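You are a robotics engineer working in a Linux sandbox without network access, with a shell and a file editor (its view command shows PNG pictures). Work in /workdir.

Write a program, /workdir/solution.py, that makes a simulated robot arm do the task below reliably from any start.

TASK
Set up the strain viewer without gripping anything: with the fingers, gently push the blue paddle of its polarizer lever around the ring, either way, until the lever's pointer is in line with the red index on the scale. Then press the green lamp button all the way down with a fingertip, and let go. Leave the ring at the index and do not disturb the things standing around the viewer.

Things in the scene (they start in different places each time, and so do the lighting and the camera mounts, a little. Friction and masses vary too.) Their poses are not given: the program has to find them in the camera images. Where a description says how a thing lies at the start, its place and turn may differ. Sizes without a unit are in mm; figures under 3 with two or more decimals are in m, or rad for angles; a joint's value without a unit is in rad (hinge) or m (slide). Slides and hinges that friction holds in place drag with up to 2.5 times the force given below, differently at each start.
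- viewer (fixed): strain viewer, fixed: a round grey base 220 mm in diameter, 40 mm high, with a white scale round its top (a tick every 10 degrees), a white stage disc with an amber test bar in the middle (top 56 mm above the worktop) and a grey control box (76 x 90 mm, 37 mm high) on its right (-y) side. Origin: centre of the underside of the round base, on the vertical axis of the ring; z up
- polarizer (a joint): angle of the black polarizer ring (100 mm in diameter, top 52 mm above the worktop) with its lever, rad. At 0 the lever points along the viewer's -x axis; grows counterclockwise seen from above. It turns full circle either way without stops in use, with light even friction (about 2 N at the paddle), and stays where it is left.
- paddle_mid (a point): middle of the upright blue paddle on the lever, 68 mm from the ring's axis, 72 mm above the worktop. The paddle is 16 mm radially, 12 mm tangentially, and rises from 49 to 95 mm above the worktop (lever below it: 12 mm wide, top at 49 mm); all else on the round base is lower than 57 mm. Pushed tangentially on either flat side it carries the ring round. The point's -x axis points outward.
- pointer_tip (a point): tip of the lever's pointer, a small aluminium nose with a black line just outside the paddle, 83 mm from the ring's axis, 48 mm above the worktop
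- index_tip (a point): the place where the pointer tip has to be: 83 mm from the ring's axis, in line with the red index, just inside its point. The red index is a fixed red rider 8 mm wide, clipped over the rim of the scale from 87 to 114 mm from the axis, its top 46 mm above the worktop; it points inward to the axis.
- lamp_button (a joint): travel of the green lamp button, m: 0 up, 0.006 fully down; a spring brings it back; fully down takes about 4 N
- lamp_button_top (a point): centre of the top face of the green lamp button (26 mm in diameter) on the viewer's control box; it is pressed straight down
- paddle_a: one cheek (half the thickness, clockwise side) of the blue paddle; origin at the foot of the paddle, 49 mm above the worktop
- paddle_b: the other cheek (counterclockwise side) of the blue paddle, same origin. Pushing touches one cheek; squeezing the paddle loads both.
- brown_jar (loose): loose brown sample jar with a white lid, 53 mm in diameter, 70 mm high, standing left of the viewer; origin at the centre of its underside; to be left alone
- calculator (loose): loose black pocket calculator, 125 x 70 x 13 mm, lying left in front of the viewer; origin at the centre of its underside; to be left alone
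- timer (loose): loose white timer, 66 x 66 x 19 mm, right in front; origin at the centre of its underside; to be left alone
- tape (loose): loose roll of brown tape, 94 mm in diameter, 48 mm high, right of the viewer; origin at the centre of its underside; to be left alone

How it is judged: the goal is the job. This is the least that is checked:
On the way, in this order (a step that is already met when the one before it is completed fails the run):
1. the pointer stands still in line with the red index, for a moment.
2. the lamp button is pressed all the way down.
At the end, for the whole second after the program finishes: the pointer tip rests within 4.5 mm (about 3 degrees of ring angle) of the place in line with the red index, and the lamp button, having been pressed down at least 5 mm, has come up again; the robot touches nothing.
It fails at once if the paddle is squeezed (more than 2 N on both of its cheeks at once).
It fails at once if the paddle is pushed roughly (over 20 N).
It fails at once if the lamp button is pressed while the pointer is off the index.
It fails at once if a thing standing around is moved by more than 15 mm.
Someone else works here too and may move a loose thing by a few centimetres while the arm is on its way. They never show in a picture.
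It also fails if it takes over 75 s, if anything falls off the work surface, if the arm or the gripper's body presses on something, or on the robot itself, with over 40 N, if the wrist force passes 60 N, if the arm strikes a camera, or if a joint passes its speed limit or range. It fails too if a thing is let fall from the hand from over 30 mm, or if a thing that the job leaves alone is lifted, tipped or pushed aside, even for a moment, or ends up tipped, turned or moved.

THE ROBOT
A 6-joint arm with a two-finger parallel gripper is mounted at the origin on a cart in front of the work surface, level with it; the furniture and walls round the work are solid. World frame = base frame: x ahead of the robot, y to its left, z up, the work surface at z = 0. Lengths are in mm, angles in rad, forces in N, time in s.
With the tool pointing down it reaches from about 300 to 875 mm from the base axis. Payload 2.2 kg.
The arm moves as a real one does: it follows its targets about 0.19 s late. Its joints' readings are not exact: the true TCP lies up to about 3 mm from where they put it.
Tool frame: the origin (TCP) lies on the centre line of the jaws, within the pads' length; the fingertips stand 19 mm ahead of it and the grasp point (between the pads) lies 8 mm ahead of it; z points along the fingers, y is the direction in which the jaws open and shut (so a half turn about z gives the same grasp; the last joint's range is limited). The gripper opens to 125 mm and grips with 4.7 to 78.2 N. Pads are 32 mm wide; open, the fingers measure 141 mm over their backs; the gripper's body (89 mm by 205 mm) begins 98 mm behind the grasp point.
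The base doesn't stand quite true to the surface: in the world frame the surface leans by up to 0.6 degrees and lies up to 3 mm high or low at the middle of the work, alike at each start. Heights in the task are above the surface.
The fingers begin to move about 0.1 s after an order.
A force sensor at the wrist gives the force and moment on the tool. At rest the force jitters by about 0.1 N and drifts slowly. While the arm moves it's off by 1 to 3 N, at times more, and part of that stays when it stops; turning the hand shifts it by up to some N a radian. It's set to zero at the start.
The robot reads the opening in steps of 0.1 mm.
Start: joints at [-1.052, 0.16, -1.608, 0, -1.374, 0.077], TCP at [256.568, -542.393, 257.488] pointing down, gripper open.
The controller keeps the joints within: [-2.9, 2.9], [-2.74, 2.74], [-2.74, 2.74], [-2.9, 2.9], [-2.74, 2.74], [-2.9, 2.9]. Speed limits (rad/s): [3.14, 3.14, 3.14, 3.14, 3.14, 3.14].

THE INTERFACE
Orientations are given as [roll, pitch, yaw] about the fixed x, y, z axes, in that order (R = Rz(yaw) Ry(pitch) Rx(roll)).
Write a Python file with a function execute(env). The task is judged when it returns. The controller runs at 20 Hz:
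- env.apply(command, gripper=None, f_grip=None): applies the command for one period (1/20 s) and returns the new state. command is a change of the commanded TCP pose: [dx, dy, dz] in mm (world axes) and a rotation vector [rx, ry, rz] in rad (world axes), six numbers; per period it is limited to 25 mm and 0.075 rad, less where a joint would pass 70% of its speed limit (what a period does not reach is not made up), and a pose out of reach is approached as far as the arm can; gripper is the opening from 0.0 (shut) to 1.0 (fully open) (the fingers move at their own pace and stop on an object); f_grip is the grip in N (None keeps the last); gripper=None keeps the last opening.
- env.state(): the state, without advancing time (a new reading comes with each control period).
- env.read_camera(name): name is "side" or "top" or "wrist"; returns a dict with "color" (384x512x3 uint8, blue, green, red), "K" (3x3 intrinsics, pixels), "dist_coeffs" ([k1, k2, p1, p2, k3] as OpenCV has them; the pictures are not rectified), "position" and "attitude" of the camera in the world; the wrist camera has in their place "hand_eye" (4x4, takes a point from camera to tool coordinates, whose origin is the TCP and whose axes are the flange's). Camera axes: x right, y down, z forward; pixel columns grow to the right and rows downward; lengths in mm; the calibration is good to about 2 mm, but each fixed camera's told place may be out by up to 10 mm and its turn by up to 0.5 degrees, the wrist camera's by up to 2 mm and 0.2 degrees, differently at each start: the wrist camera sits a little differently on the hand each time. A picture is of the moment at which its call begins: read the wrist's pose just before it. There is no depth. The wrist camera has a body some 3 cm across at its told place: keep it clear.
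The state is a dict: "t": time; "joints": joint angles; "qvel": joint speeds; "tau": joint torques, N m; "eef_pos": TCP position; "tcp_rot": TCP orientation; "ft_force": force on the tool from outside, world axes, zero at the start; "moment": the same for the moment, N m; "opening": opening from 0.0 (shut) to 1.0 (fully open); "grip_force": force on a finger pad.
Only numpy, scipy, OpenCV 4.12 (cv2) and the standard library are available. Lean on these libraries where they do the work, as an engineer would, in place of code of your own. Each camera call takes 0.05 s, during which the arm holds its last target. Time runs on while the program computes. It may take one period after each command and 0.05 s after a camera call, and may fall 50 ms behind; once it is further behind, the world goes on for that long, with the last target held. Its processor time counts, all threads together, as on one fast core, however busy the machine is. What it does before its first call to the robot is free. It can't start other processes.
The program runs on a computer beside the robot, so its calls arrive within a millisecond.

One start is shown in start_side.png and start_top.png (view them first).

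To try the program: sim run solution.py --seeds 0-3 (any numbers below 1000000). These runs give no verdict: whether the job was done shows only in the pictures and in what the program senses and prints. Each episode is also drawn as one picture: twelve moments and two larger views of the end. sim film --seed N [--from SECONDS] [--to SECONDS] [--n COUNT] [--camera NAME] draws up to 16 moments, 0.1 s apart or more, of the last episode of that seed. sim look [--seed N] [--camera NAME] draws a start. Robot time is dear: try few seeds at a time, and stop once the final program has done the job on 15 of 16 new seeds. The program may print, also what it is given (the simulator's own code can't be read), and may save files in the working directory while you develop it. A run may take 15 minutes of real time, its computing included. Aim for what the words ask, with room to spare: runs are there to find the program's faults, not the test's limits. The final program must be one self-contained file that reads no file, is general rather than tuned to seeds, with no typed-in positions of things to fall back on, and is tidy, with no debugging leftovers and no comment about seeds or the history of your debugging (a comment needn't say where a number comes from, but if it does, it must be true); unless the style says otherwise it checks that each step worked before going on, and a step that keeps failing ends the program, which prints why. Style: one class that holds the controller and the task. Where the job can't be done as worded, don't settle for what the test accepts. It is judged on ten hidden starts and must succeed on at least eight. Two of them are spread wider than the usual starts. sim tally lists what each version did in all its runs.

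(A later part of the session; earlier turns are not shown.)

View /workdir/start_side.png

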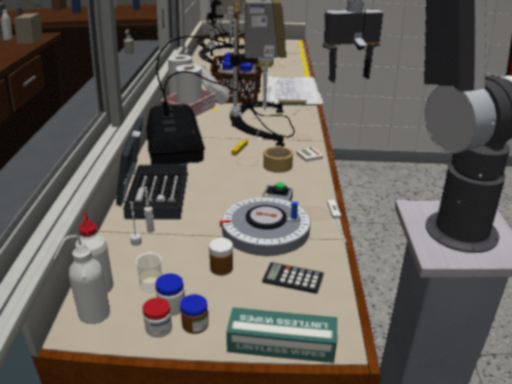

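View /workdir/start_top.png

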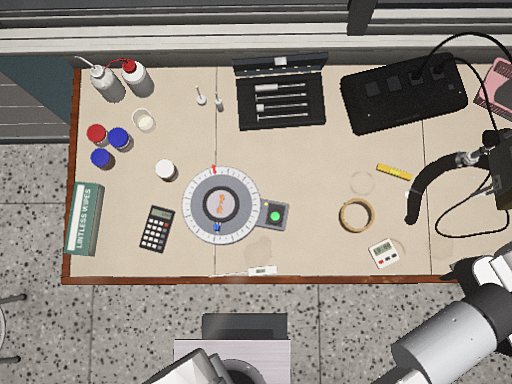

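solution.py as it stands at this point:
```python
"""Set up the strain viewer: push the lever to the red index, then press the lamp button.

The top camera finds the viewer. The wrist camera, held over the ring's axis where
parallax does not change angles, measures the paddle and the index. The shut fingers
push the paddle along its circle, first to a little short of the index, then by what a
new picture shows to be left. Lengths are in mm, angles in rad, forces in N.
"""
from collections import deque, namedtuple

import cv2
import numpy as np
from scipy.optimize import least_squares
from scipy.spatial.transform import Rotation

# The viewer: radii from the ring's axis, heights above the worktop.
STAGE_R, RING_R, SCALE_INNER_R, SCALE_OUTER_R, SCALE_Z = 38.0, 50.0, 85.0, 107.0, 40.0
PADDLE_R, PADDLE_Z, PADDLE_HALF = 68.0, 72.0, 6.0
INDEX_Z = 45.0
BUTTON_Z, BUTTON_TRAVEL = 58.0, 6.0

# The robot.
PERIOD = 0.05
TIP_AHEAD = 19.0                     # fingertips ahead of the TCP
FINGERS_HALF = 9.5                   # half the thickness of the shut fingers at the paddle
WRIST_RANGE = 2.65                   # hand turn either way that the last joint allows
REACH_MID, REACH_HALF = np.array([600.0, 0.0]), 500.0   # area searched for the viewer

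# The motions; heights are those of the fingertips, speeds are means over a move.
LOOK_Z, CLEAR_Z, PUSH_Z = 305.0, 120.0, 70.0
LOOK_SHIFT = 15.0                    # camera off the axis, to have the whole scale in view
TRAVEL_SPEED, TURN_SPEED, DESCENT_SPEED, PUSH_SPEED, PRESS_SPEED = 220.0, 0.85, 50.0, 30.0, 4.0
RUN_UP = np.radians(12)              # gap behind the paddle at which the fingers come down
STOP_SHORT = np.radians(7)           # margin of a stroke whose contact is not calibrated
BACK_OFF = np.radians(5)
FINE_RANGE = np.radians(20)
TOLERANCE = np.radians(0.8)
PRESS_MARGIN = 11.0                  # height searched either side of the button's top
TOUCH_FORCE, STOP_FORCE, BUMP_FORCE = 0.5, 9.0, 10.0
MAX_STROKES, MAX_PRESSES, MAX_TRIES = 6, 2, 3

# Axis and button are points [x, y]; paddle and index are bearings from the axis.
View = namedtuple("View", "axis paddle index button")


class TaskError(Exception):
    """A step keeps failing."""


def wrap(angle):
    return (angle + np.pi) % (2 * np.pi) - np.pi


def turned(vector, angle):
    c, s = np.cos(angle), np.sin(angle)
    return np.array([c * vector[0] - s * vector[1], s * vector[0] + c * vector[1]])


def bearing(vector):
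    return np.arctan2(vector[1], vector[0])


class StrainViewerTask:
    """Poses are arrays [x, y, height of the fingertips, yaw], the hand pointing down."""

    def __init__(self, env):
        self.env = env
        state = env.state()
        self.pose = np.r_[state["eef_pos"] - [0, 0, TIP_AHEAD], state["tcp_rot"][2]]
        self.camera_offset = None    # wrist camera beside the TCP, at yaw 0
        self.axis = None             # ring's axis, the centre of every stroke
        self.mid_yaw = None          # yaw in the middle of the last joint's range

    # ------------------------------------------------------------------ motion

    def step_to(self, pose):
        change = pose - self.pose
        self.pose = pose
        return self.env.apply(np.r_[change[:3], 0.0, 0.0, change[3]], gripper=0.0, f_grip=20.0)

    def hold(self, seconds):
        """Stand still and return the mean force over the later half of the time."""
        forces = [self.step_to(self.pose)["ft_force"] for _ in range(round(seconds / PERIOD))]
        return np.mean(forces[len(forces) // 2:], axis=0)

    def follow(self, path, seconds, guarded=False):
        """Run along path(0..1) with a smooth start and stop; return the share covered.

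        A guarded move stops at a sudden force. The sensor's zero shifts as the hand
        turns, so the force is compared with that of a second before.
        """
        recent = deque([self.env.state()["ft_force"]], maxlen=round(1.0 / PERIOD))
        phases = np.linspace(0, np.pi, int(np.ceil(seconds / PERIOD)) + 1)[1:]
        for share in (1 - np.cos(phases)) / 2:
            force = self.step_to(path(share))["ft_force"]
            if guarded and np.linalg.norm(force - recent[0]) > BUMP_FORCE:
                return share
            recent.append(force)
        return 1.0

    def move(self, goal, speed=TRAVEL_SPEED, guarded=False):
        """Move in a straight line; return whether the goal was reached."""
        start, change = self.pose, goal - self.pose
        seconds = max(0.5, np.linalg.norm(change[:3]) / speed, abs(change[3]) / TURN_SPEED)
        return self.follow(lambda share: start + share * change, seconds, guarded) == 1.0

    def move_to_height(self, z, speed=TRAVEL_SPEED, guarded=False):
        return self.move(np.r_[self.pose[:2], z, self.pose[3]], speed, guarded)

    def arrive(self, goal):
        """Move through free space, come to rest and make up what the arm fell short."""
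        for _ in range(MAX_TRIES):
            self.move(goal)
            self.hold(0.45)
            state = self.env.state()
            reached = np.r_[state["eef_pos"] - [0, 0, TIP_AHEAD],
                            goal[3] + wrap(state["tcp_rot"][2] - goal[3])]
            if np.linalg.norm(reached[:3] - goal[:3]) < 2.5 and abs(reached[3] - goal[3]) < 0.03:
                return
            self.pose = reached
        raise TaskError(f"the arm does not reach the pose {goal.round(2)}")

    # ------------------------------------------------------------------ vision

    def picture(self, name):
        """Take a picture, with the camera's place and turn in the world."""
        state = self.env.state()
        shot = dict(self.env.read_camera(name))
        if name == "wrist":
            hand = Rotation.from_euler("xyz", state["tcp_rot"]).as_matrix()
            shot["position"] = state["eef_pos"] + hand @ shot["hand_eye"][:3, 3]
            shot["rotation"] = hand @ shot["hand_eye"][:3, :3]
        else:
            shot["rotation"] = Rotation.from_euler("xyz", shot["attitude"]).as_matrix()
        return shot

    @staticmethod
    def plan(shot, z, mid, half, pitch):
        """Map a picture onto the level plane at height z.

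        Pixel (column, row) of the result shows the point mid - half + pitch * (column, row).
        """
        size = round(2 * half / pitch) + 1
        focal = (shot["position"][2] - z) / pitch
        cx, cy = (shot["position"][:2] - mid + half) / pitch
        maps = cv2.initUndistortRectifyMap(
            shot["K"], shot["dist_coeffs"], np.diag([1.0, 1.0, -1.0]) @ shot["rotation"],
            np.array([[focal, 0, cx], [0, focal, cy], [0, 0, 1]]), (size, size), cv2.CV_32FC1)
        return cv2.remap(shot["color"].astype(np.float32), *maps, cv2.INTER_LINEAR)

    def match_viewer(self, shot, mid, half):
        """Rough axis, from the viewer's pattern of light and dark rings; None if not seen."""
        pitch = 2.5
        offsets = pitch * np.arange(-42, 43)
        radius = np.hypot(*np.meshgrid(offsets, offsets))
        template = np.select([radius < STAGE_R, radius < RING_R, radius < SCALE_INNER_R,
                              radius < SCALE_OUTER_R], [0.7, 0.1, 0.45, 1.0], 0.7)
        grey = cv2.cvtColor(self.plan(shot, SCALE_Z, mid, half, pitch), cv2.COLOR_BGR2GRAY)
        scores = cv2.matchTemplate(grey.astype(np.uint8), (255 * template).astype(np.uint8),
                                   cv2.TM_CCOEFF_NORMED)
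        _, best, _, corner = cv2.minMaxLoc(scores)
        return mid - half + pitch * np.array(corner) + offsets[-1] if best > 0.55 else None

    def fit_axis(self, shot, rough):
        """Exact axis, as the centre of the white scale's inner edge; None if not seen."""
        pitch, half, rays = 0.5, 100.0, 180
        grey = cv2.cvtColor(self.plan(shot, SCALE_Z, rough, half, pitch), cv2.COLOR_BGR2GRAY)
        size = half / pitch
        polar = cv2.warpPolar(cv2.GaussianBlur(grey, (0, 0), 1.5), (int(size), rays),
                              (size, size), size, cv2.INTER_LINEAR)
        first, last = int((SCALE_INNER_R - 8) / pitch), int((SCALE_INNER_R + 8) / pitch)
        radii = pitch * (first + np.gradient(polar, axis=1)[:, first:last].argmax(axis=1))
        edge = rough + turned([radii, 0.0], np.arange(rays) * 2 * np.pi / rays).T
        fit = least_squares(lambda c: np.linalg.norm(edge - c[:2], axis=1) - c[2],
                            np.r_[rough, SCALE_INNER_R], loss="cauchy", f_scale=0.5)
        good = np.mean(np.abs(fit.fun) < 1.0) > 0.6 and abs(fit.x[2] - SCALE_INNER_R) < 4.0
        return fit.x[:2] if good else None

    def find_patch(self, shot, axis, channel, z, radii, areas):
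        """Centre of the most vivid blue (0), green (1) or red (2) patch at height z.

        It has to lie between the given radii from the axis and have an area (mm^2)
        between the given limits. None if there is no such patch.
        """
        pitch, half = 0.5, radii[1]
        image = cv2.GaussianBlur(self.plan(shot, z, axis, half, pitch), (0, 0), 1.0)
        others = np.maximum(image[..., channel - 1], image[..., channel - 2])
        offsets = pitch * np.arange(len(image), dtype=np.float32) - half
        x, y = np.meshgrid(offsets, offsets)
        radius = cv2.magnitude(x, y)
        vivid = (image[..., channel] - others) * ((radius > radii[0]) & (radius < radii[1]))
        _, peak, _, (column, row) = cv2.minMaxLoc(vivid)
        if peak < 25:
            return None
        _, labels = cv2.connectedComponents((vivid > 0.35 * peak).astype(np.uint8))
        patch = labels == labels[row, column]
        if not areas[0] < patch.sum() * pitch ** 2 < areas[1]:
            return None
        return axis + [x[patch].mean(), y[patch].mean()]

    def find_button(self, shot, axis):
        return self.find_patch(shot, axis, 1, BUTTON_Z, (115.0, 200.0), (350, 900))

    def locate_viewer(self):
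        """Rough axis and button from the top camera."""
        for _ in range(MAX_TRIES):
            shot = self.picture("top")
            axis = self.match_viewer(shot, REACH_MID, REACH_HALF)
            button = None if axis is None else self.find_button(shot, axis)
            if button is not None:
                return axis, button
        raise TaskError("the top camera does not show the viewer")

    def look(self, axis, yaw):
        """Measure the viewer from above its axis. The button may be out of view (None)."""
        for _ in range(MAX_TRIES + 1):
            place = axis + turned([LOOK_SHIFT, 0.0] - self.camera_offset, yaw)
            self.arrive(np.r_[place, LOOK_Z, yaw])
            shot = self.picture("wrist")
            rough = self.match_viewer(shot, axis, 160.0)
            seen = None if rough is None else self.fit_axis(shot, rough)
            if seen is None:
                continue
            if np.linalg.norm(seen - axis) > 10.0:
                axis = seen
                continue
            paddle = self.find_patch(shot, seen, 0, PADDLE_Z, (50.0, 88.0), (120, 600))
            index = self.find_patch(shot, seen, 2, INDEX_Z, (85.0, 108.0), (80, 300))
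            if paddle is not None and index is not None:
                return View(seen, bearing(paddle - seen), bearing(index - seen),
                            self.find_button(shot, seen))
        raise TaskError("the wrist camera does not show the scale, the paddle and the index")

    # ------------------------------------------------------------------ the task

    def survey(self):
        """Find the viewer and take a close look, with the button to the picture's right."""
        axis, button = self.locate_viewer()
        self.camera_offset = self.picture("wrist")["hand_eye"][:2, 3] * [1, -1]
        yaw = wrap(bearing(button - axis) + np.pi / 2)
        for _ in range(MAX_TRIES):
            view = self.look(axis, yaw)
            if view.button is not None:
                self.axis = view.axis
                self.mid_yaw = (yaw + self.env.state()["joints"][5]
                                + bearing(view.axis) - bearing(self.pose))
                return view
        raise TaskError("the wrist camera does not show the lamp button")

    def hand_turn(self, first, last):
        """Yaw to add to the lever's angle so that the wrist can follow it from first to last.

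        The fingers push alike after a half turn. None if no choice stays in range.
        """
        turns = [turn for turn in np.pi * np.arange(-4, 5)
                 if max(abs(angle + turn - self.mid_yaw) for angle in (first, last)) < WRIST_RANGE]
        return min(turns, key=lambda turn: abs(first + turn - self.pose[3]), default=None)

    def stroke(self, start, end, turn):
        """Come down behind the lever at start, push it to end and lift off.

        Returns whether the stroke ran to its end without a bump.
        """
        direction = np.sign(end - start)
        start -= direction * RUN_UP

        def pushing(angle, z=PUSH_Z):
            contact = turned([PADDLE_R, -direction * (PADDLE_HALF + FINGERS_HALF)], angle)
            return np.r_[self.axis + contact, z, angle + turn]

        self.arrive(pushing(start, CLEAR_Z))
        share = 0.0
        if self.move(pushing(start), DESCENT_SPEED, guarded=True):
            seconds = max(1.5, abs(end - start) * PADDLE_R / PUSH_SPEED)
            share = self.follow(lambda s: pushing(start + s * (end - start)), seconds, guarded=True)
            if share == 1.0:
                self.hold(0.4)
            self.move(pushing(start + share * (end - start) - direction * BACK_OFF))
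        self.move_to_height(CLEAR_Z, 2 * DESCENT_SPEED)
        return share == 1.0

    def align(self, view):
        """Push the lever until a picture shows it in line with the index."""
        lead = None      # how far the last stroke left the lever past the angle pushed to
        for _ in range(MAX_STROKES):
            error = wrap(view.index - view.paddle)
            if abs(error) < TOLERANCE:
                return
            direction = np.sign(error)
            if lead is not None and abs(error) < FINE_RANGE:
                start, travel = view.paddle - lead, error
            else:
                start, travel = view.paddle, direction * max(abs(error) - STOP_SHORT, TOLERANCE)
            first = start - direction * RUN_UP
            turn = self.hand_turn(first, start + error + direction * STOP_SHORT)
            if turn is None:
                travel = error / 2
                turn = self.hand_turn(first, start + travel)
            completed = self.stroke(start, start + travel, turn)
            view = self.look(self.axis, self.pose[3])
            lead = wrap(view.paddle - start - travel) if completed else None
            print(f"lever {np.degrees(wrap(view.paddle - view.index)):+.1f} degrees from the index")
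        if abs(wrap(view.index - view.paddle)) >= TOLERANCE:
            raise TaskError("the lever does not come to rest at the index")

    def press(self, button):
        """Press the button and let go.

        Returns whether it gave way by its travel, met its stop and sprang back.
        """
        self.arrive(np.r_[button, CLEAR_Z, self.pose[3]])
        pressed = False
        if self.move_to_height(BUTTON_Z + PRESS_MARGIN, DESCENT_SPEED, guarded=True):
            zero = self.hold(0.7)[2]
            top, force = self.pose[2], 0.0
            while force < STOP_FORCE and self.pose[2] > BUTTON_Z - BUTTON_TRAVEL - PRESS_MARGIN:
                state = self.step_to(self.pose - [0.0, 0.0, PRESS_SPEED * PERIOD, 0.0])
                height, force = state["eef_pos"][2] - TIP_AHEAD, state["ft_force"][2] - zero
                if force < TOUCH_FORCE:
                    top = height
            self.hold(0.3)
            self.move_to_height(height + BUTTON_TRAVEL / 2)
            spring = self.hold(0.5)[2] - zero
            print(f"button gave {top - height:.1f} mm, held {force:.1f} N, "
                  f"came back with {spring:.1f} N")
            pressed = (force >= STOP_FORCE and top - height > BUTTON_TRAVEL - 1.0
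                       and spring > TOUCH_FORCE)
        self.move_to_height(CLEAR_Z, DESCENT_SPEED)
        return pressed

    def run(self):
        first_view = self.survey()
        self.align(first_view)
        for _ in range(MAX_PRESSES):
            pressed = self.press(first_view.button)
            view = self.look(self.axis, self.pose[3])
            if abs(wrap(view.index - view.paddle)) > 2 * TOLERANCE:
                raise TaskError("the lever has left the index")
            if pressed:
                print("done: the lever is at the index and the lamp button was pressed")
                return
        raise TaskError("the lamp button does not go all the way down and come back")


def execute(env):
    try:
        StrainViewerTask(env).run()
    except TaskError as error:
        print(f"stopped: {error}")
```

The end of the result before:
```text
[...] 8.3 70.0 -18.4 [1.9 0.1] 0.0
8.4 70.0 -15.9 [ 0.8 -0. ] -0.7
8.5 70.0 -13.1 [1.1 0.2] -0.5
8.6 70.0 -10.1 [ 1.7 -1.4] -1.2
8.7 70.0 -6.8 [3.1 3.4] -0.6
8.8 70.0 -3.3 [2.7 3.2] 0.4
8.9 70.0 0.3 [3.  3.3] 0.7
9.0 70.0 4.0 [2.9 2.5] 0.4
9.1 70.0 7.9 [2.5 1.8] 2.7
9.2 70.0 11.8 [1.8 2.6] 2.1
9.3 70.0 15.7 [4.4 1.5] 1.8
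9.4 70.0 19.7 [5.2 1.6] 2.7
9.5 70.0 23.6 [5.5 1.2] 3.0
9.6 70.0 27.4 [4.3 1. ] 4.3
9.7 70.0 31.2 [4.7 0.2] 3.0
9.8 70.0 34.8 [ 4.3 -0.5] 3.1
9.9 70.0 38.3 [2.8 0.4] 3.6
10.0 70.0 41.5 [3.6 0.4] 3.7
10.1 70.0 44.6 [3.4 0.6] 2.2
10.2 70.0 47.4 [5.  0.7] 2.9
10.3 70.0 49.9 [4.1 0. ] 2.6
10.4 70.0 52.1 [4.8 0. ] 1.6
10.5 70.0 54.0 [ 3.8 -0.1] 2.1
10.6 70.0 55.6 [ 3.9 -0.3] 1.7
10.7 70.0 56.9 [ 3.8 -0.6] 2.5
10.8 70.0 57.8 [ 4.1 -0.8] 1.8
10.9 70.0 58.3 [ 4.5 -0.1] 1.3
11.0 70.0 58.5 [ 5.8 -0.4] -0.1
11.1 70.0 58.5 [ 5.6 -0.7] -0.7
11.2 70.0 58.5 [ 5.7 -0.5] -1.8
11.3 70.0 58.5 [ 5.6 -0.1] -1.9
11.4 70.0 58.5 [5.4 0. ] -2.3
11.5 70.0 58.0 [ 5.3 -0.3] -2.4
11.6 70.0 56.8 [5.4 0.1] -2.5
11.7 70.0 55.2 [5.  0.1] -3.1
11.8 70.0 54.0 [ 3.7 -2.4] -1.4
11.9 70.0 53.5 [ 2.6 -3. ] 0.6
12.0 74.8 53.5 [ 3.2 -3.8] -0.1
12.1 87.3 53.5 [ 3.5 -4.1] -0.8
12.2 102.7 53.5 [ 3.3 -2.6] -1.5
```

```bash
cd /workdir; sed -i 's/= 0.5, 9.0, 10.0/= 0.5, 9.0, 12.0/; s/if best > 0.55 else/if best > 0.45 else/' solution.py
cat solution.py tail.py > dev.py
cat >> dev.py <<'E'
_s=StrainViewerTask.stroke; _n=[0]
def _over(self,a,b,c):
    _n[0]+=1
    return _s(self,a,b+(np.sign(b-a)*np.radians(4) if _n[0]==2 else 0),c)
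StrainViewerTask.stroke=_over
E
sim run dev.py --seeds 6; cat solution.py
```

```text
seed 6: ran (54.44 s, 0.24 s of it while the program computed)
  peaks (forces smoothed over 0.04 s; joint_speed as a share of its limit): {'wrist_N': 13.18, 'joint_speed': 0.42}
  printed:
      t=4.2 [518.96   2.28] [-173.18   -6.51] [ 528.99 -148.46] yaw 0.06
      stroke [-173.18  -89.85  180.  ] True
      t=13.1 [520.05   3.71] [-90.61  -6.49] None yaw 1.49
    lever -84.1 degrees from the index
      stroke [-90.61 -13.49   0.  ] True
      t=25.1 [518.5    2.21] [-10.31  -6.51] [ 528.56 -148.58] yaw -0.25
    lever -3.8 degrees from the index
      stroke [-13.49  -9.69   0.  ] True
      t=32.2 [518.49   2.22] [-10.31  -6.5 ] [ 528.54 -148.56] yaw -0.26
    lever -3.8 degrees from the index
      stroke [-9.69 -5.88  0.  ] True
      t=39.2 [518.62   2.25] [-6.85 -6.52] [ 528.62 -148.55] yaw -0.19
    lever -0.3 degrees from the index
    button gave 6.4 mm, held 9.8 N, came back with 2.7 N
      t=51.7 [518.61   2.22] [-6.79 -6.5 ] [ 528.6  -148.53] yaw -0.19
    done: the lever is at the index and the lamp button was pressed
    END t=51.7
seed 6 drawn, picture: /workdir/pics/film_8_6.png
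1 run
"""Set up the strain viewer: push the lever to the red index, then press the lamp button.

The top camera finds the viewer. The wrist camera, held over the ring's axis where
parallax does not change angles, measures the paddle and the index. The shut fingers
push the paddle along its circle, first to a little short of the index, then by what a
new picture shows to be left. Lengths are in mm, angles in rad, forces in N.
"""
from collections import deque, namedtuple

import cv2
import numpy as np
from scipy.optimize import least_squares
from scipy.spatial.transform import Rotation

# The viewer: radii from the ring's axis, heights above the worktop.
STAGE_R, RING_R, SCALE_INNER_R, SCALE_OUTER_R, SCALE_Z = 38.0, 50.0, 85.0, 107.0, 40.0
PADDLE_R, PADDLE_Z, PADDLE_HALF = 68.0, 72.0, 6.0
INDEX_Z = 45.0
BUTTON_Z, BUTTON_TRAVEL = 58.0, 6.0

# The robot.
PERIOD = 0.05
TIP_AHEAD = 19.0                     # fingertips ahead of the TCP
FINGERS_HALF = 9.5                   # half the thickness of the shut fingers at the paddle
WRIST_RANGE = 2.65                   # hand turn either way that the last joint allows
REACH_MID, REACH_HALF = np.array([600.0, 0.0]), 500.0   # area searched for the viewer

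# The motions; heights are those of the fingertips, speeds are means over a move.
LOOK_Z, CLEAR_Z, PUSH_Z = 305.0, 120.0, 70.0
LOOK_SHIFT = 15.0                    # camera off the axis, to have the whole scale in view
TRAVEL_SPEED, TURN_SPEED, DESCENT_SPEED, PUSH_SPEED, PRESS_SPEED = 220.0, 0.85, 50.0, 30.0, 4.0
RUN_UP = np.radians(12)              # gap behind the paddle at which the fingers come down
STOP_SHORT = np.radians(7)           # margin of a stroke whose contact is not calibrated
BACK_OFF = np.radians(5)
FINE_RANGE = np.radians(20)
TOLERANCE = np.radians(0.8)
PRESS_MARGIN = 11.0                  # height searched either side of the button's top
TOUCH_FORCE, STOP_FORCE, BUMP_FORCE = 0.5, 9.0, 12.0
MAX_STROKES, MAX_PRESSES, MAX_TRIES = 6, 2, 3

# Axis and button are points [x, y]; paddle and index are bearings from the axis.
View = namedtuple("View", "axis paddle index button")


class TaskError(Exception):
    """A step keeps failing."""


def wrap(angle):
    return (angle + np.pi) % (2 * np.pi) - np.pi


def turned(vector, angle):
    c, s = np.cos(angle), np.sin(angle)
    return np.array([c * vector[0] - s * vector[1], s * vector[0] + c * vector[1]])


def bearing(vector):
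    return np.arctan2(vector[1], vector[0])


class StrainViewerTask:
    """Poses are arrays [x, y, height of the fingertips, yaw], the hand pointing down."""

    def __init__(self, env):
        self.env = env
        state = env.state()
        self.pose = np.r_[state["eef_pos"] - [0, 0, TIP_AHEAD], state["tcp_rot"][2]]
        self.camera_offset = None    # wrist camera beside the TCP, at yaw 0
        self.axis = None             # ring's axis, the centre of every stroke
        self.mid_yaw = None          # yaw in the middle of the last joint's range

    # ------------------------------------------------------------------ motion

    def step_to(self, pose):
        change = pose - self.pose
        self.pose = pose
        return self.env.apply(np.r_[change[:3], 0.0, 0.0, change[3]], gripper=0.0, f_grip=20.0)

    def hold(self, seconds):
        """Stand still and return the mean force over the later half of the time."""
        forces = [self.step_to(self.pose)["ft_force"] for _ in range(round(seconds / PERIOD))]
        return np.mean(forces[len(forces) // 2:], axis=0)

    def follow(self, path, seconds, guarded=False):
        """Run along path(0..1) with a smooth start and stop; return the share covered.

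        A guarded move stops at a sudden force. The sensor's zero shifts as the hand
        turns, so the force is compared with that of a second before.
        """
        recent = deque([self.env.state()["ft_force"]], maxlen=round(1.0 / PERIOD))
        phases = np.linspace(0, np.pi, int(np.ceil(seconds / PERIOD)) + 1)[1:]
        for share in (1 - np.cos(phases)) / 2:
            force = self.step_to(path(share))["ft_force"]
            if guarded and np.linalg.norm(force - recent[0]) > BUMP_FORCE:
                return share
            recent.append(force)
        return 1.0

    def move(self, goal, speed=TRAVEL_SPEED, guarded=False):
        """Move in a straight line; return whether the goal was reached."""
        start, change = self.pose, goal - self.pose
        seconds = max(0.5, np.linalg.norm(change[:3]) / speed, abs(change[3]) / TURN_SPEED)
        return self.follow(lambda share: start + share * change, seconds, guarded) == 1.0

    def move_to_height(self, z, speed=TRAVEL_SPEED, guarded=False):
        return self.move(np.r_[self.pose[:2], z, self.pose[3]], speed, guarded)

    def arrive(self, goal):
        """Move through free space, come to rest and make up what the arm fell short."""
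        for _ in range(MAX_TRIES):
            self.move(goal)
            self.hold(0.45)
            state = self.env.state()
            reached = np.r_[state["eef_pos"] - [0, 0, TIP_AHEAD],
                            goal[3] + wrap(state["tcp_rot"][2] - goal[3])]
            if np.linalg.norm(reached[:3] - goal[:3]) < 2.5 and abs(reached[3] - goal[3]) < 0.03:
                return
            self.pose = reached
        raise TaskError(f"the arm does not reach the pose {goal.round(2)}")

    # ------------------------------------------------------------------ vision

    def picture(self, name):
        """Take a picture, with the camera's place and turn in the world."""
        state = self.env.state()
        shot = dict(self.env.read_camera(name))
        if name == "wrist":
            hand = Rotation.from_euler("xyz", state["tcp_rot"]).as_matrix()
            shot["position"] = state["eef_pos"] + hand @ shot["hand_eye"][:3, 3]
            shot["rotation"] = hand @ shot["hand_eye"][:3, :3]
        else:
            shot["rotation"] = Rotation.from_euler("xyz", shot["attitude"]).as_matrix()
        return shot

    @staticmethod
    def plan(shot, z, mid, half, pitch):
        """Map a picture onto the level plane at height z.

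        Pixel (column, row) of the result shows the point mid - half + pitch * (column, row).
        """
        size = round(2 * half / pitch) + 1
        focal = (shot["position"][2] - z) / pitch
        cx, cy = (shot["position"][:2] - mid + half) / pitch
        maps = cv2.initUndistortRectifyMap(
            shot["K"], shot["dist_coeffs"], np.diag([1.0, 1.0, -1.0]) @ shot["rotation"],
            np.array([[focal, 0, cx], [0, focal, cy], [0, 0, 1]]), (size, size), cv2.CV_32FC1)
        return cv2.remap(shot["color"].astype(np.float32), *maps, cv2.INTER_LINEAR)

    def match_viewer(self, shot, mid, half):
        """Rough axis, from the viewer's pattern of light and dark rings; None if not seen."""
        pitch = 2.5
        offsets = pitch * np.arange(-42, 43)
        radius = np.hypot(*np.meshgrid(offsets, offsets))
        template = np.select([radius < STAGE_R, radius < RING_R, radius < SCALE_INNER_R,
                              radius < SCALE_OUTER_R], [0.7, 0.1, 0.45, 1.0], 0.7)
        grey = cv2.cvtColor(self.plan(shot, SCALE_Z, mid, half, pitch), cv2.COLOR_BGR2GRAY)
        scores = cv2.matchTemplate(grey.astype(np.uint8), (255 * template).astype(np.uint8),
                                   cv2.TM_CCOEFF_NORMED)
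        _, best, _, corner = cv2.minMaxLoc(scores)
        return mid - half + pitch * np.array(corner) + offsets[-1] if best > 0.45 else None

    def fit_axis(self, shot, rough):
        """Exact axis, as the centre of the white scale's inner edge; None if not seen."""
        pitch, half, rays = 0.5, 100.0, 180
        grey = cv2.cvtColor(self.plan(shot, SCALE_Z, rough, half, pitch), cv2.COLOR_BGR2GRAY)
        size = half / pitch
        polar = cv2.warpPolar(cv2.GaussianBlur(grey, (0, 0), 1.5), (int(size), rays),
                              (size, size), size, cv2.INTER_LINEAR)
        first, last = int((SCALE_INNER_R - 8) / pitch), int((SCALE_INNER_R + 8) / pitch)
        radii = pitch * (first + np.gradient(polar, axis=1)[:, first:last].argmax(axis=1))
        edge = rough + turned([radii, 0.0], np.arange(rays) * 2 * np.pi / rays).T
        fit = least_squares(lambda c: np.linalg.norm(edge - c[:2], axis=1) - c[2],
                            np.r_[rough, SCALE_INNER_R], loss="cauchy", f_scale=0.5)
        good = np.mean(np.abs(fit.fun) < 1.0) > 0.6 and abs(fit.x[2] - SCALE_INNER_R) < 4.0
        return fit.x[:2] if good else None

    def find_patch(self, shot, axis, channel, z, radii, areas):
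        """Centre of the most vivid blue (0), green (1) or red (2) patch at height z.

        It has to lie between the given radii from the axis and have an area (mm^2)
        between the given limits. None if there is no such patch.
        """
        pitch, half = 0.5, radii[1]
        image = cv2.GaussianBlur(self.plan(shot, z, axis, half, pitch), (0, 0), 1.0)
        others = np.maximum(image[..., channel - 1], image[..., channel - 2])
        offsets = pitch * np.arange(len(image), dtype=np.float32) - half
        x, y = np.meshgrid(offsets, offsets)
        radius = cv2.magnitude(x, y)
        vivid = (image[..., channel] - others) * ((radius > radii[0]) & (radius < radii[1]))
        _, peak, _, (column, row) = cv2.minMaxLoc(vivid)
        if peak < 25:
            return None
        _, labels = cv2.connectedComponents((vivid > 0.35 * peak).astype(np.uint8))
        patch = labels == labels[row, column]
        if not areas[0] < patch.sum() * pitch ** 2 < areas[1]:
            return None
        return axis + [x[patch].mean(), y[patch].mean()]

    def find_button(self, shot, axis):
        return self.find_patch(shot, axis, 1, BUTTON_Z, (115.0, 200.0), (350, 900))

    def locate_viewer(self):
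        """Rough axis and button from the top camera."""
        for _ in range(MAX_TRIES):
            shot = self.picture("top")
            axis = self.match_viewer(shot, REACH_MID, REACH_HALF)
            button = None if axis is None else self.find_button(shot, axis)
            if button is not None:
                return axis, button
        raise TaskError("the top camera does not show the viewer")

    def look(self, axis, yaw):
        """Measure the viewer from above its axis. The button may be out of view (None)."""
        for _ in range(MAX_TRIES + 1):
            place = axis + turned([LOOK_SHIFT, 0.0] - self.camera_offset, yaw)
            self.arrive(np.r_[place, LOOK_Z, yaw])
            shot = self.picture("wrist")
            rough = self.match_viewer(shot, axis, 160.0)
            seen = None if rough is None else self.fit_axis(shot, rough)
            if seen is None:
                continue
            if np.linalg.norm(seen - axis) > 10.0:
                axis = seen
                continue
            paddle = self.find_patch(shot, seen, 0, PADDLE_Z, (50.0, 88.0), (120, 600))
            index = self.find_patch(shot, seen, 2, INDEX_Z, (85.0, 108.0), (80, 300))
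            if paddle is not None and index is not None:
                return View(seen, bearing(paddle - seen), bearing(index - seen),
                            self.find_button(shot, seen))
        raise TaskError("the wrist camera does not show the scale, the paddle and the index")

    # ------------------------------------------------------------------ the task

    def survey(self):
        """Find the viewer and take a close look, with the button to the picture's right."""
        axis, button = self.locate_viewer()
        self.camera_offset = self.picture("wrist")["hand_eye"][:2, 3] * [1, -1]
        yaw = wrap(bearing(button - axis) + np.pi / 2)
        for _ in range(MAX_TRIES):
            view = self.look(axis, yaw)
            if view.button is not None:
                self.axis = view.axis
                self.mid_yaw = (yaw + self.env.state()["joints"][5]
                                + bearing(view.axis) - bearing(self.pose))
                return view
        raise TaskError("the wrist camera does not show the lamp button")

    def hand_turn(self, first, last):
        """Yaw to add to the lever's angle so that the wrist can follow it from first to last.

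        The fingers push alike after a half turn. None if no choice stays in range.
        """
        turns = [turn for turn in np.pi * np.arange(-4, 5)
                 if max(abs(angle + turn - self.mid_yaw) for angle in (first, last)) < WRIST_RANGE]
        return min(turns, key=lambda turn: abs(first + turn - self.pose[3]), default=None)

    def stroke(self, start, end, turn):
        """Come down behind the lever at start, push it to end and lift off.

        Returns whether the stroke ran to its end without a bump.
        """
        direction = np.sign(end - start)
        start -= direction * RUN_UP

        def pushing(angle, z=PUSH_Z):
            contact = turned([PADDLE_R, -direction * (PADDLE_HALF + FINGERS_HALF)], angle)
            return np.r_[self.axis + contact, z, angle + turn]

        self.arrive(pushing(start, CLEAR_Z))
        share = 0.0
        if self.move(pushing(start), DESCENT_SPEED, guarded=True):
            seconds = max(1.5, abs(end - start) * PADDLE_R / PUSH_SPEED)
            share = self.follow(lambda s: pushing(start + s * (end - start)), seconds, guarded=True)
            if share == 1.0:
                self.hold(0.4)
            self.move(pushing(start + share * (end - start) - direction * BACK_OFF))
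        self.move_to_height(CLEAR_Z, 2 * DESCENT_SPEED)
        return share == 1.0

    def align(self, view):
        """Push the lever until a picture shows it in line with the index."""
        lead = None      # how far the last stroke left the lever past the angle pushed to
        for _ in range(MAX_STROKES):
            error = wrap(view.index - view.paddle)
            if abs(error) < TOLERANCE:
                return
            direction = np.sign(error)
            if lead is not None and abs(error) < FINE_RANGE:
                start, travel = view.paddle - lead, error
            else:
                start, travel = view.paddle, direction * max(abs(error) - STOP_SHORT, TOLERANCE)
            first = start - direction * RUN_UP
            turn = self.hand_turn(first, start + error + direction * STOP_SHORT)
            if turn is None:
                travel = error / 2
                turn = self.hand_turn(first, start + travel)
            completed = self.stroke(start, start + travel, turn)
            view = self.look(self.axis, self.pose[3])
            lead = wrap(view.paddle - start - travel) if completed else None
            print(f"lever {np.degrees(wrap(view.paddle - view.index)):+.1f} degrees from the index")
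        if abs(wrap(view.index - view.paddle)) >= TOLERANCE:
            raise TaskError("the lever does not come to rest at the index")

    def press(self, button):
        """Press the button and let go.

        Returns whether it gave way by its travel, met its stop and sprang back.
        """
        self.arrive(np.r_[button, CLEAR_Z, self.pose[3]])
        pressed = False
        if self.move_to_height(BUTTON_Z + PRESS_MARGIN, DESCENT_SPEED, guarded=True):
            zero = self.hold(0.7)[2]
            top, force = self.pose[2], 0.0
            while force < STOP_FORCE and self.pose[2] > BUTTON_Z - BUTTON_TRAVEL - PRESS_MARGIN:
                state = self.step_to(self.pose - [0.0, 0.0, PRESS_SPEED * PERIOD, 0.0])
                height, force = state["eef_pos"][2] - TIP_AHEAD, state["ft_force"][2] - zero
                if force < TOUCH_FORCE:
                    top = height
            self.hold(0.3)
            self.move_to_height(height + BUTTON_TRAVEL / 2)
            spring = self.hold(0.5)[2] - zero
            print(f"button gave {top - height:.1f} mm, held {force:.1f} N, "
                  f"came back with {spring:.1f} N")
            pressed = (force >= STOP_FORCE and top - height > BUTTON_TRAVEL - 1.0
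                       and spring > TOUCH_FORCE)
        self.move_to_height(CLEAR_Z, DESCENT_SPEED)
        return pressed

    def run(self):
        first_view = self.survey()
        self.align(first_view)
        for _ in range(MAX_PRESSES):
            pressed = self.press(first_view.button)
            view = self.look(self.axis, self.pose[3])
            if abs(wrap(view.index - view.paddle)) > 2 * TOLERANCE:
                raise TaskError("the lever has left the index")
            if pressed:
                print("done: the lever is at the index and the lamp button was pressed")
                return
        raise TaskError("the lamp button does not go all the way down and come back")


def execute(env):
    try:
        StrainViewerTask(env).run()
    except TaskError as error:
        print(f"stopped: {error}")
```

```bash
cd /workdir; cat solution.py tail.py > dev.py; echo "STOP_SHORT=np.radians(-4)" >> dev.py; sim run dev.py --seeds 3
```

```text
seed 3: ran (41.25 s, 0.7 s of it while the program computed)
  peaks (forces smoothed over 0.04 s; joint_speed as a share of its limit): {'wrist_N': 12.94, 'joint_speed': 0.24}
  printed:
      t=4.3 [555.55 -99.33] [-179.5   -98.82] [ 534.77 -249.09] yaw -0.15
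      stroke [-179.5   -94.82  180.  ] True
      t=13.4 [556.14 -98.27] [-94.29 -98.92] [ 535.27 -248.01] yaw 1.40
    lever +4.6 degrees from the index
      stroke [-94.82 -99.45 180.  ] True
      t=19.9 [556.12 -98.18] [-97.34 -98.93] [ 535.21 -247.92] yaw 1.49
    lever +1.6 degrees from the index
      stroke [ -99.45 -101.04  180.  ] True
      t=26.5 [556.1  -98.23] [-98.93 -98.92] [ 535.21 -247.89] yaw 1.47
    lever -0.0 degrees from the index
    button gave 6.3 mm, held 9.7 N, came back with 2.8 N
      t=38.5 [556.1  -98.24] [-98.9  -98.89] [ 535.25 -247.94] yaw 1.47
    done: the lever is at the index and the lamp button was pressed
    END t=38.5
seed 3 drawn, picture: /workdir/pics/film_9_3.png
1 run
```

```bash
cd /workdir; sim run solution.py --seeds 100-107
```

```text
seed 100: ran (33.12 s, 1.32 s of it while the program computed)
  peaks (forces smoothed over 0.04 s; joint_speed as a share of its limit): {'wrist_N': 12.25, 'joint_speed': 0.24}
  printed:
    lever -7.5 degrees from the index
    lever +0.0 degrees from the index
    button gave 6.3 mm, held 9.1 N, came back with 2.5 N
    done: the lever is at the index and the lamp button was pressed
seed 101: ran (45.59 s, 1.54 s of it while the program computed)
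  peaks (forces smoothed over 0.04 s; joint_speed as a share of its limit): {'wrist_N': 12.43, 'joint_speed': 0.42}
  printed:
    lever -64.9 degrees from the index
    lever -7.6 degrees from the index
    lever -0.1 degrees from the index
    button gave 6.2 mm, held 9.2 N, came back with 2.3 N
    done: the lever is at the index and the lamp button was pressed
seed 102: ran (47.91 s, 1.16 s of it while the program computed)
  peaks (forces smoothed over 0.04 s; joint_speed as a share of its limit): {'wrist_N': 11.35, 'joint_speed': 0.42}
  printed:
    lever +81.7 degrees from the index
    lever +7.0 degrees from the index
    lever +0.2 degrees from the index
    button gave 6.3 mm, held 9.2 N, came back with 2.9 N
    done: the lever is at the index and the lamp button was pressed
seed 103: ran (36.88 s, 2.08 s of it while the program computed)
  peaks (forces smoothed over 0.04 s; joint_speed as a share of its limit): {'wrist_N': 12.38, 'joint_speed': 0.25}
  printed:
    lever -8.0 degrees from the index
    lever -0.4 degrees from the index
    button gave 6.3 mm, held 9.1 N, came back with 2.5 N
    done: the lever is at the index and the lamp button was pressed
seed 104: ran (37.17 s, 0.67 s of it while the program computed)
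  peaks (forces smoothed over 0.04 s; joint_speed as a share of its limit): {'wrist_N': 12.04, 'joint_speed': 0.24}
  printed:
    lever +7.6 degrees from the index
    lever +0.1 degrees from the index
    button gave 6.4 mm, held 9.5 N, came back with 3.1 N
    done: the lever is at the index and the lamp button was pressed
seed 105: ran (47.41 s, 0.21 s of it while the program computed)
  peaks (forces smoothed over 0.04 s; joint_speed as a share of its limit): {'wrist_N': 12.74, 'joint_speed': 0.42}
  printed:
    lever +86.4 degrees from the index
    lever +6.1 degrees from the index
    lever +0.1 degrees from the index
    button gave 6.3 mm, held 9.4 N, came back with 3.0 N
    done: the lever is at the index and the lamp button was pressed
seed 106: ran (32.62 s, 0.42 s of it while the program computed)
  peaks (forces smoothed over 0.04 s; joint_speed as a share of its limit): {'wrist_N': 12.68, 'joint_speed': 0.27}
  printed:
    lever +8.3 degrees from the index
    lever -0.1 degrees from the index
    button gave 6.3 mm, held 9.2 N, came back with 2.6 N
    done: the lever is at the index and the lamp button was pressed
seed 107: ran (35.11 s, 0.26 s of it while the program computed)
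  peaks (forces smoothed over 0.04 s; joint_speed as a share of its limit): {'wrist_N': 12.36, 'joint_speed': 0.24}
  printed:
    lever -6.3 degrees from the index
    lever -0.1 degrees from the index
    button gave 6.4 mm, held 9.5 N, came back with 2.7 N
    done: the lever is at the index and the lamp button was pressed
seed 100 drawn, picture: /workdir/pics/film_17_100.png
seed 101 drawn, picture: /workdir/pics/film_17_101.png
seed 102 drawn, picture: /workdir/pics/film_17_102.png
seed 103 drawn, picture: /workdir/pics/film_17_103.png
seed 104 drawn, picture: /workdir/pics/film_17_104.png
seed 105 drawn, picture: /workdir/pics/film_17_105.png
seed 106 drawn, picture: /workdir/pics/film_17_106.png
seed 107 drawn, picture: /workdir/pics/film_17_107.png
8 run
```

```bash
cd /workdir; sim run solution.py --seeds 108-115; python3 -c "
import cv2,glob,numpy as np
F=[glob.glob(f'pics/film_*_{s}.png')[0] for s in range(100,116)]
I=[cv2.imread(f) for f in F]
W=[i[675:975,130:480] for i in I]
cv2.imwrite('m.png',np.vstack([np.hstack(W[k:k+4]) for k in range(0,16,4)]))
S=[np.hstack([cv2.resize(i[70:190,60:220],None,fx=1.4,fy=1.4,interpolation=2),cv2.resize(i[520:640,960:1120],None,fx=1.4,fy=1.4,interpolation=2)]) for i in I]
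cv2.imwrite('m2.png',np.vstack([np.hstack(S[k:k+4]) for k in range(0,16,4)]))
"; sim tally
```

View /workdir/m.png

View /workdir/m2.png

```text
seed 108: ran (46.15 s, 0.75 s of it while the program computed)
  peaks (forces smoothed over 0.04 s; joint_speed as a share of its limit): {'wrist_N': 11.86, 'joint_speed': 0.42}
  printed:
    lever +79.7 degrees from the index
    lever +7.8 degrees from the index
    lever +0.0 degrees from the index
    button gave 6.3 mm, held 9.3 N, came back with 2.7 N
    done: the lever is at the index and the lamp button was pressed
seed 109: ran (35.25 s, 0.35 s of it while the program computed)
  peaks (forces smoothed over 0.04 s; joint_speed as a share of its limit): {'wrist_N': 12.71, 'joint_speed': 0.24}
  printed:
    lever +6.5 degrees from the index
    lever -0.2 degrees from the index
    button gave 6.2 mm, held 9.4 N, came back with 3.1 N
    done: the lever is at the index and the lamp button was pressed
seed 110: ran (35.22 s, 0.12 s of it while the program computed)
  peaks (forces smoothed over 0.04 s; joint_speed as a share of its limit): {'wrist_N': 12.59, 'joint_speed': 0.24}
  printed:
    lever +7.7 degrees from the index
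    lever +0.2 degrees from the index
    button gave 6.2 mm, held 9.7 N, came back with 2.6 N
    done: the lever is at the index and the lamp button was pressed
seed 111: ran (32.96 s, 2.26 s of it while the program computed)
  peaks (forces smoothed over 0.04 s; joint_speed as a share of its limit): {'wrist_N': 11.97, 'joint_speed': 0.24}
  printed:
    lever +8.5 degrees from the index
    lever -0.1 degrees from the index
    button gave 6.3 mm, held 9.5 N, came back with 2.6 N
    done: the lever is at the index and the lamp button was pressed
seed 112: ran (36.47 s, 0.37 s of it while the program computed)
  peaks (forces smoothed over 0.04 s; joint_speed as a share of its limit): {'wrist_N': 13.17, 'joint_speed': 0.25}
  printed:
    lever -6.5 degrees from the index
    lever -0.2 degrees from the index
    button gave 6.2 mm, held 10.0 N, came back with 2.8 N
    done: the lever is at the index and the lamp button was pressed
seed 113: ran (47.04 s, 2.29 s of it while the program computed)
  peaks (forces smoothed over 0.04 s; joint_speed as a share of its limit): {'wrist_N': 12.19, 'joint_speed': 0.42}
  printed:
    lever -63.6 degrees from the index
    lever -6.8 degrees from the index
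    lever -0.4 degrees from the index
    button gave 6.2 mm, held 9.7 N, came back with 2.7 N
    done: the lever is at the index and the lamp button was pressed
seed 114: ran (32.63 s, 0.23 s of it while the program computed)
  peaks (forces smoothed over 0.04 s; joint_speed as a share of its limit): {'wrist_N': 11.94, 'joint_speed': 0.25}
  printed:
    lever +8.2 degrees from the index
    lever -0.0 degrees from the index
    button gave 6.3 mm, held 9.5 N, came back with 2.5 N
    done: the lever is at the index and the lamp button was pressed
seed 115: ran (45.38 s, 0.53 s of it while the program computed)
  peaks (forces smoothed over 0.04 s; joint_speed as a share of its limit): {'wrist_N': 11.58, 'joint_speed': 0.42}
  printed:
    lever -79.5 degrees from the index
    lever -6.2 degrees from the index
    lever -0.2 degrees from the index
    button gave 6.4 mm, held 9.0 N, came back with 2.7 N
    done: the lever is at the index and the lamp button was pressed
seed 108 drawn, picture: /workdir/pics/film_25_108.png
seed 109 drawn, picture: /workdir/pics/film_25_109.png
seed 110 drawn, picture: /workdir/pics/film_25_110.png
seed 111 drawn, picture: /workdir/pics/film_25_111.png
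seed 112 drawn, picture: /workdir/pics/film_25_112.png
seed 113 drawn, picture: /workdir/pics/film_25_113.png
seed 114 drawn, picture: /workdir/pics/film_25_114.png
seed 115 drawn, picture: /workdir/pics/film_25_115.png
8 run
version 1, probe.py: 1 runs, on seeds 1; peak wrist force 1 N, highest fall 0 mm, largest shift of a thing to be left alone 0 mm
version 2, probe.py: 1 runs, on seeds 1; peak wrist force 1 N, highest fall 0 mm, largest shift of a thing to be left alone 0 mm
version 3, dev.py: 1 runs, on seeds 1; peak wrist force 12 N, highest fall 0 mm, largest shift of a thing to be left alone 0 mm
version 4, dev.py: 4 runs, on seeds 2-5; peak wrist force 13 N, highest fall 0 mm, largest shift of a thing to be left alone 0 mm
version 5, dev.py: 1 runs, on seeds 6; peak wrist force 13 N, highest fall 0 mm, largest shift of a thing to be left alone 0 mm
version 6, dev.py: 1 runs, on seeds 3; peak wrist force 13 N, highest fall 0 mm, largest shift of a thing to be left alone 0 mm
version 7, solution.py as it stands: 16 runs, on seeds 100-115; peak wrist force 13 N, highest fall 0 mm, largest shift of a thing to be left alone 0 mm
```

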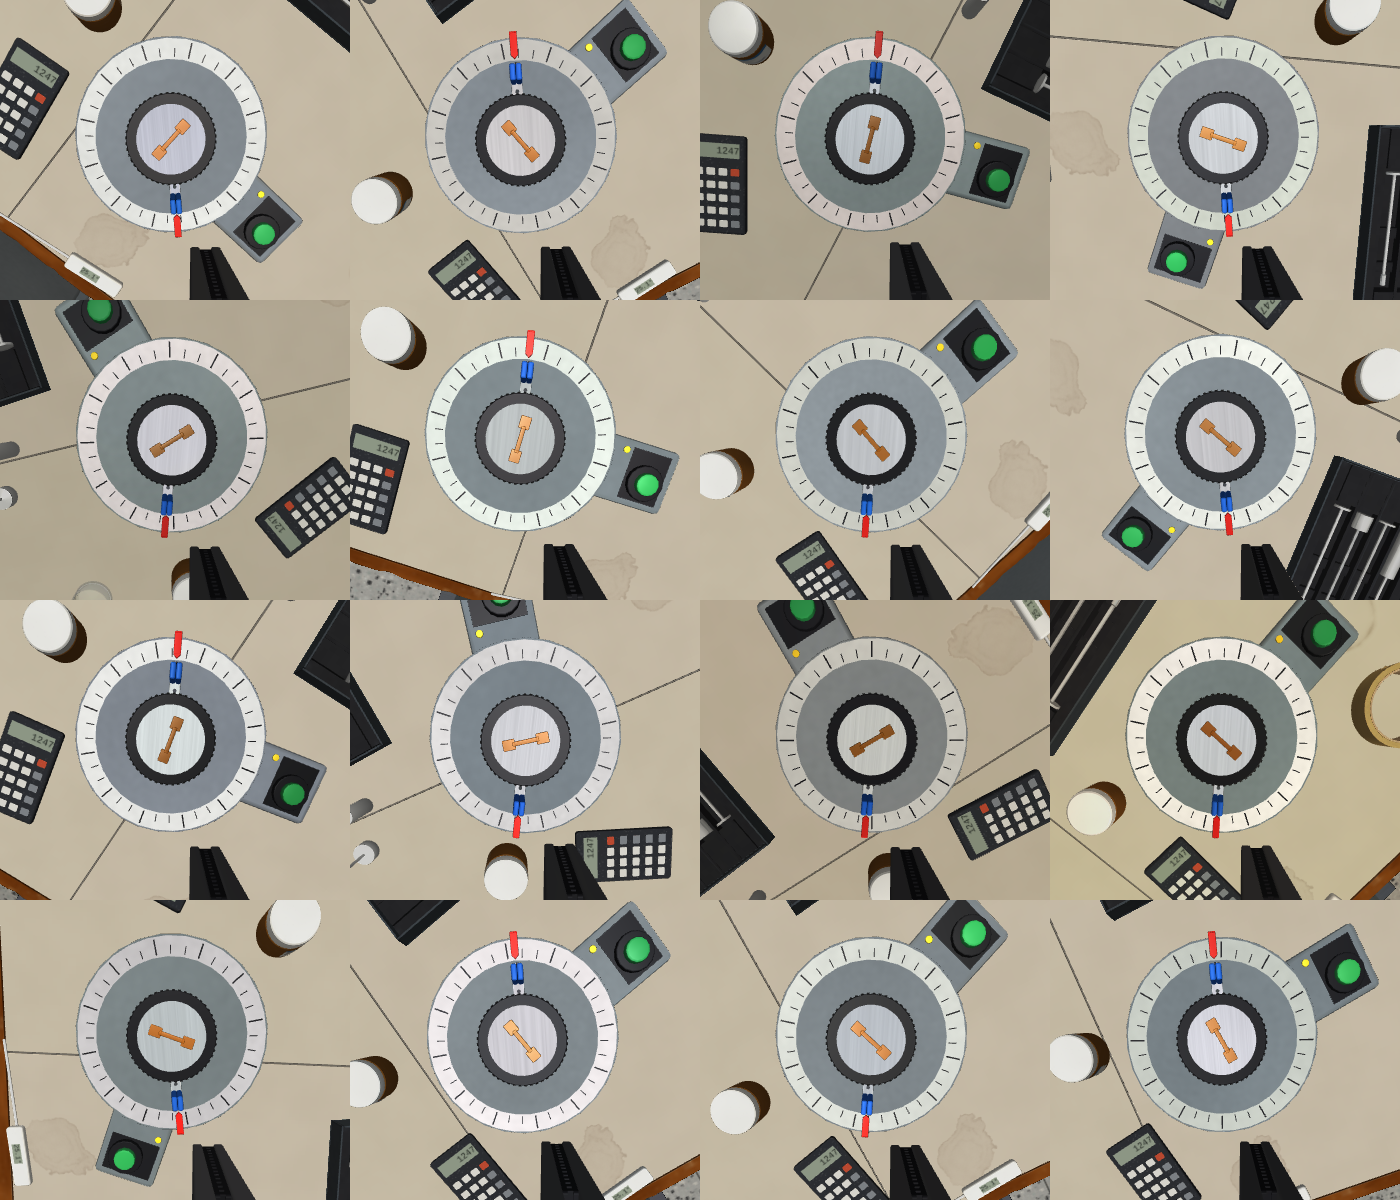

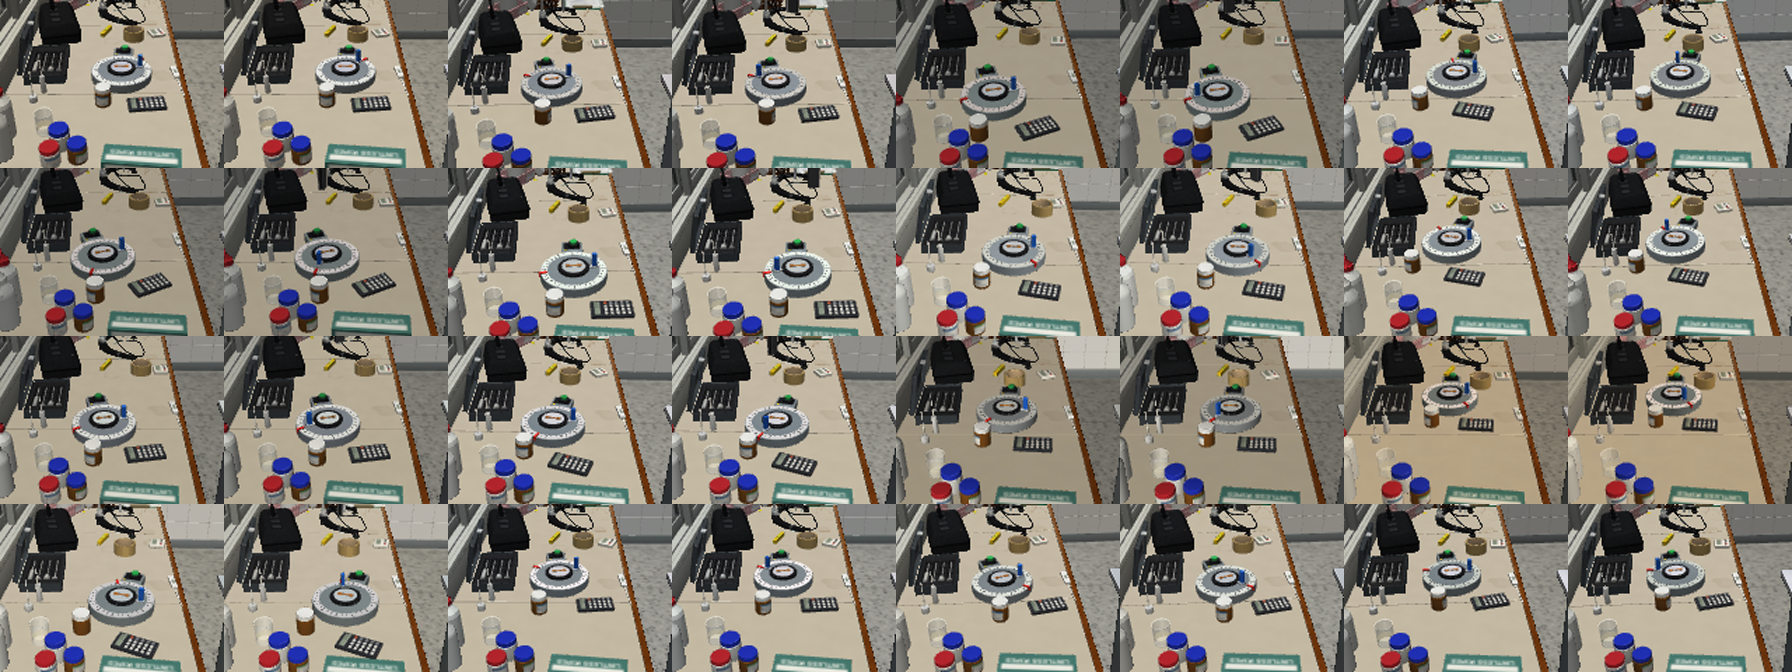

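```bash
cd /workdir; rm -rf d dev.py tail.py probe.py t1.py chk.py show.py m.png m2.png __pycache__; ls
```

```text
pics
solution.py
start_side.png
start_top.png
```

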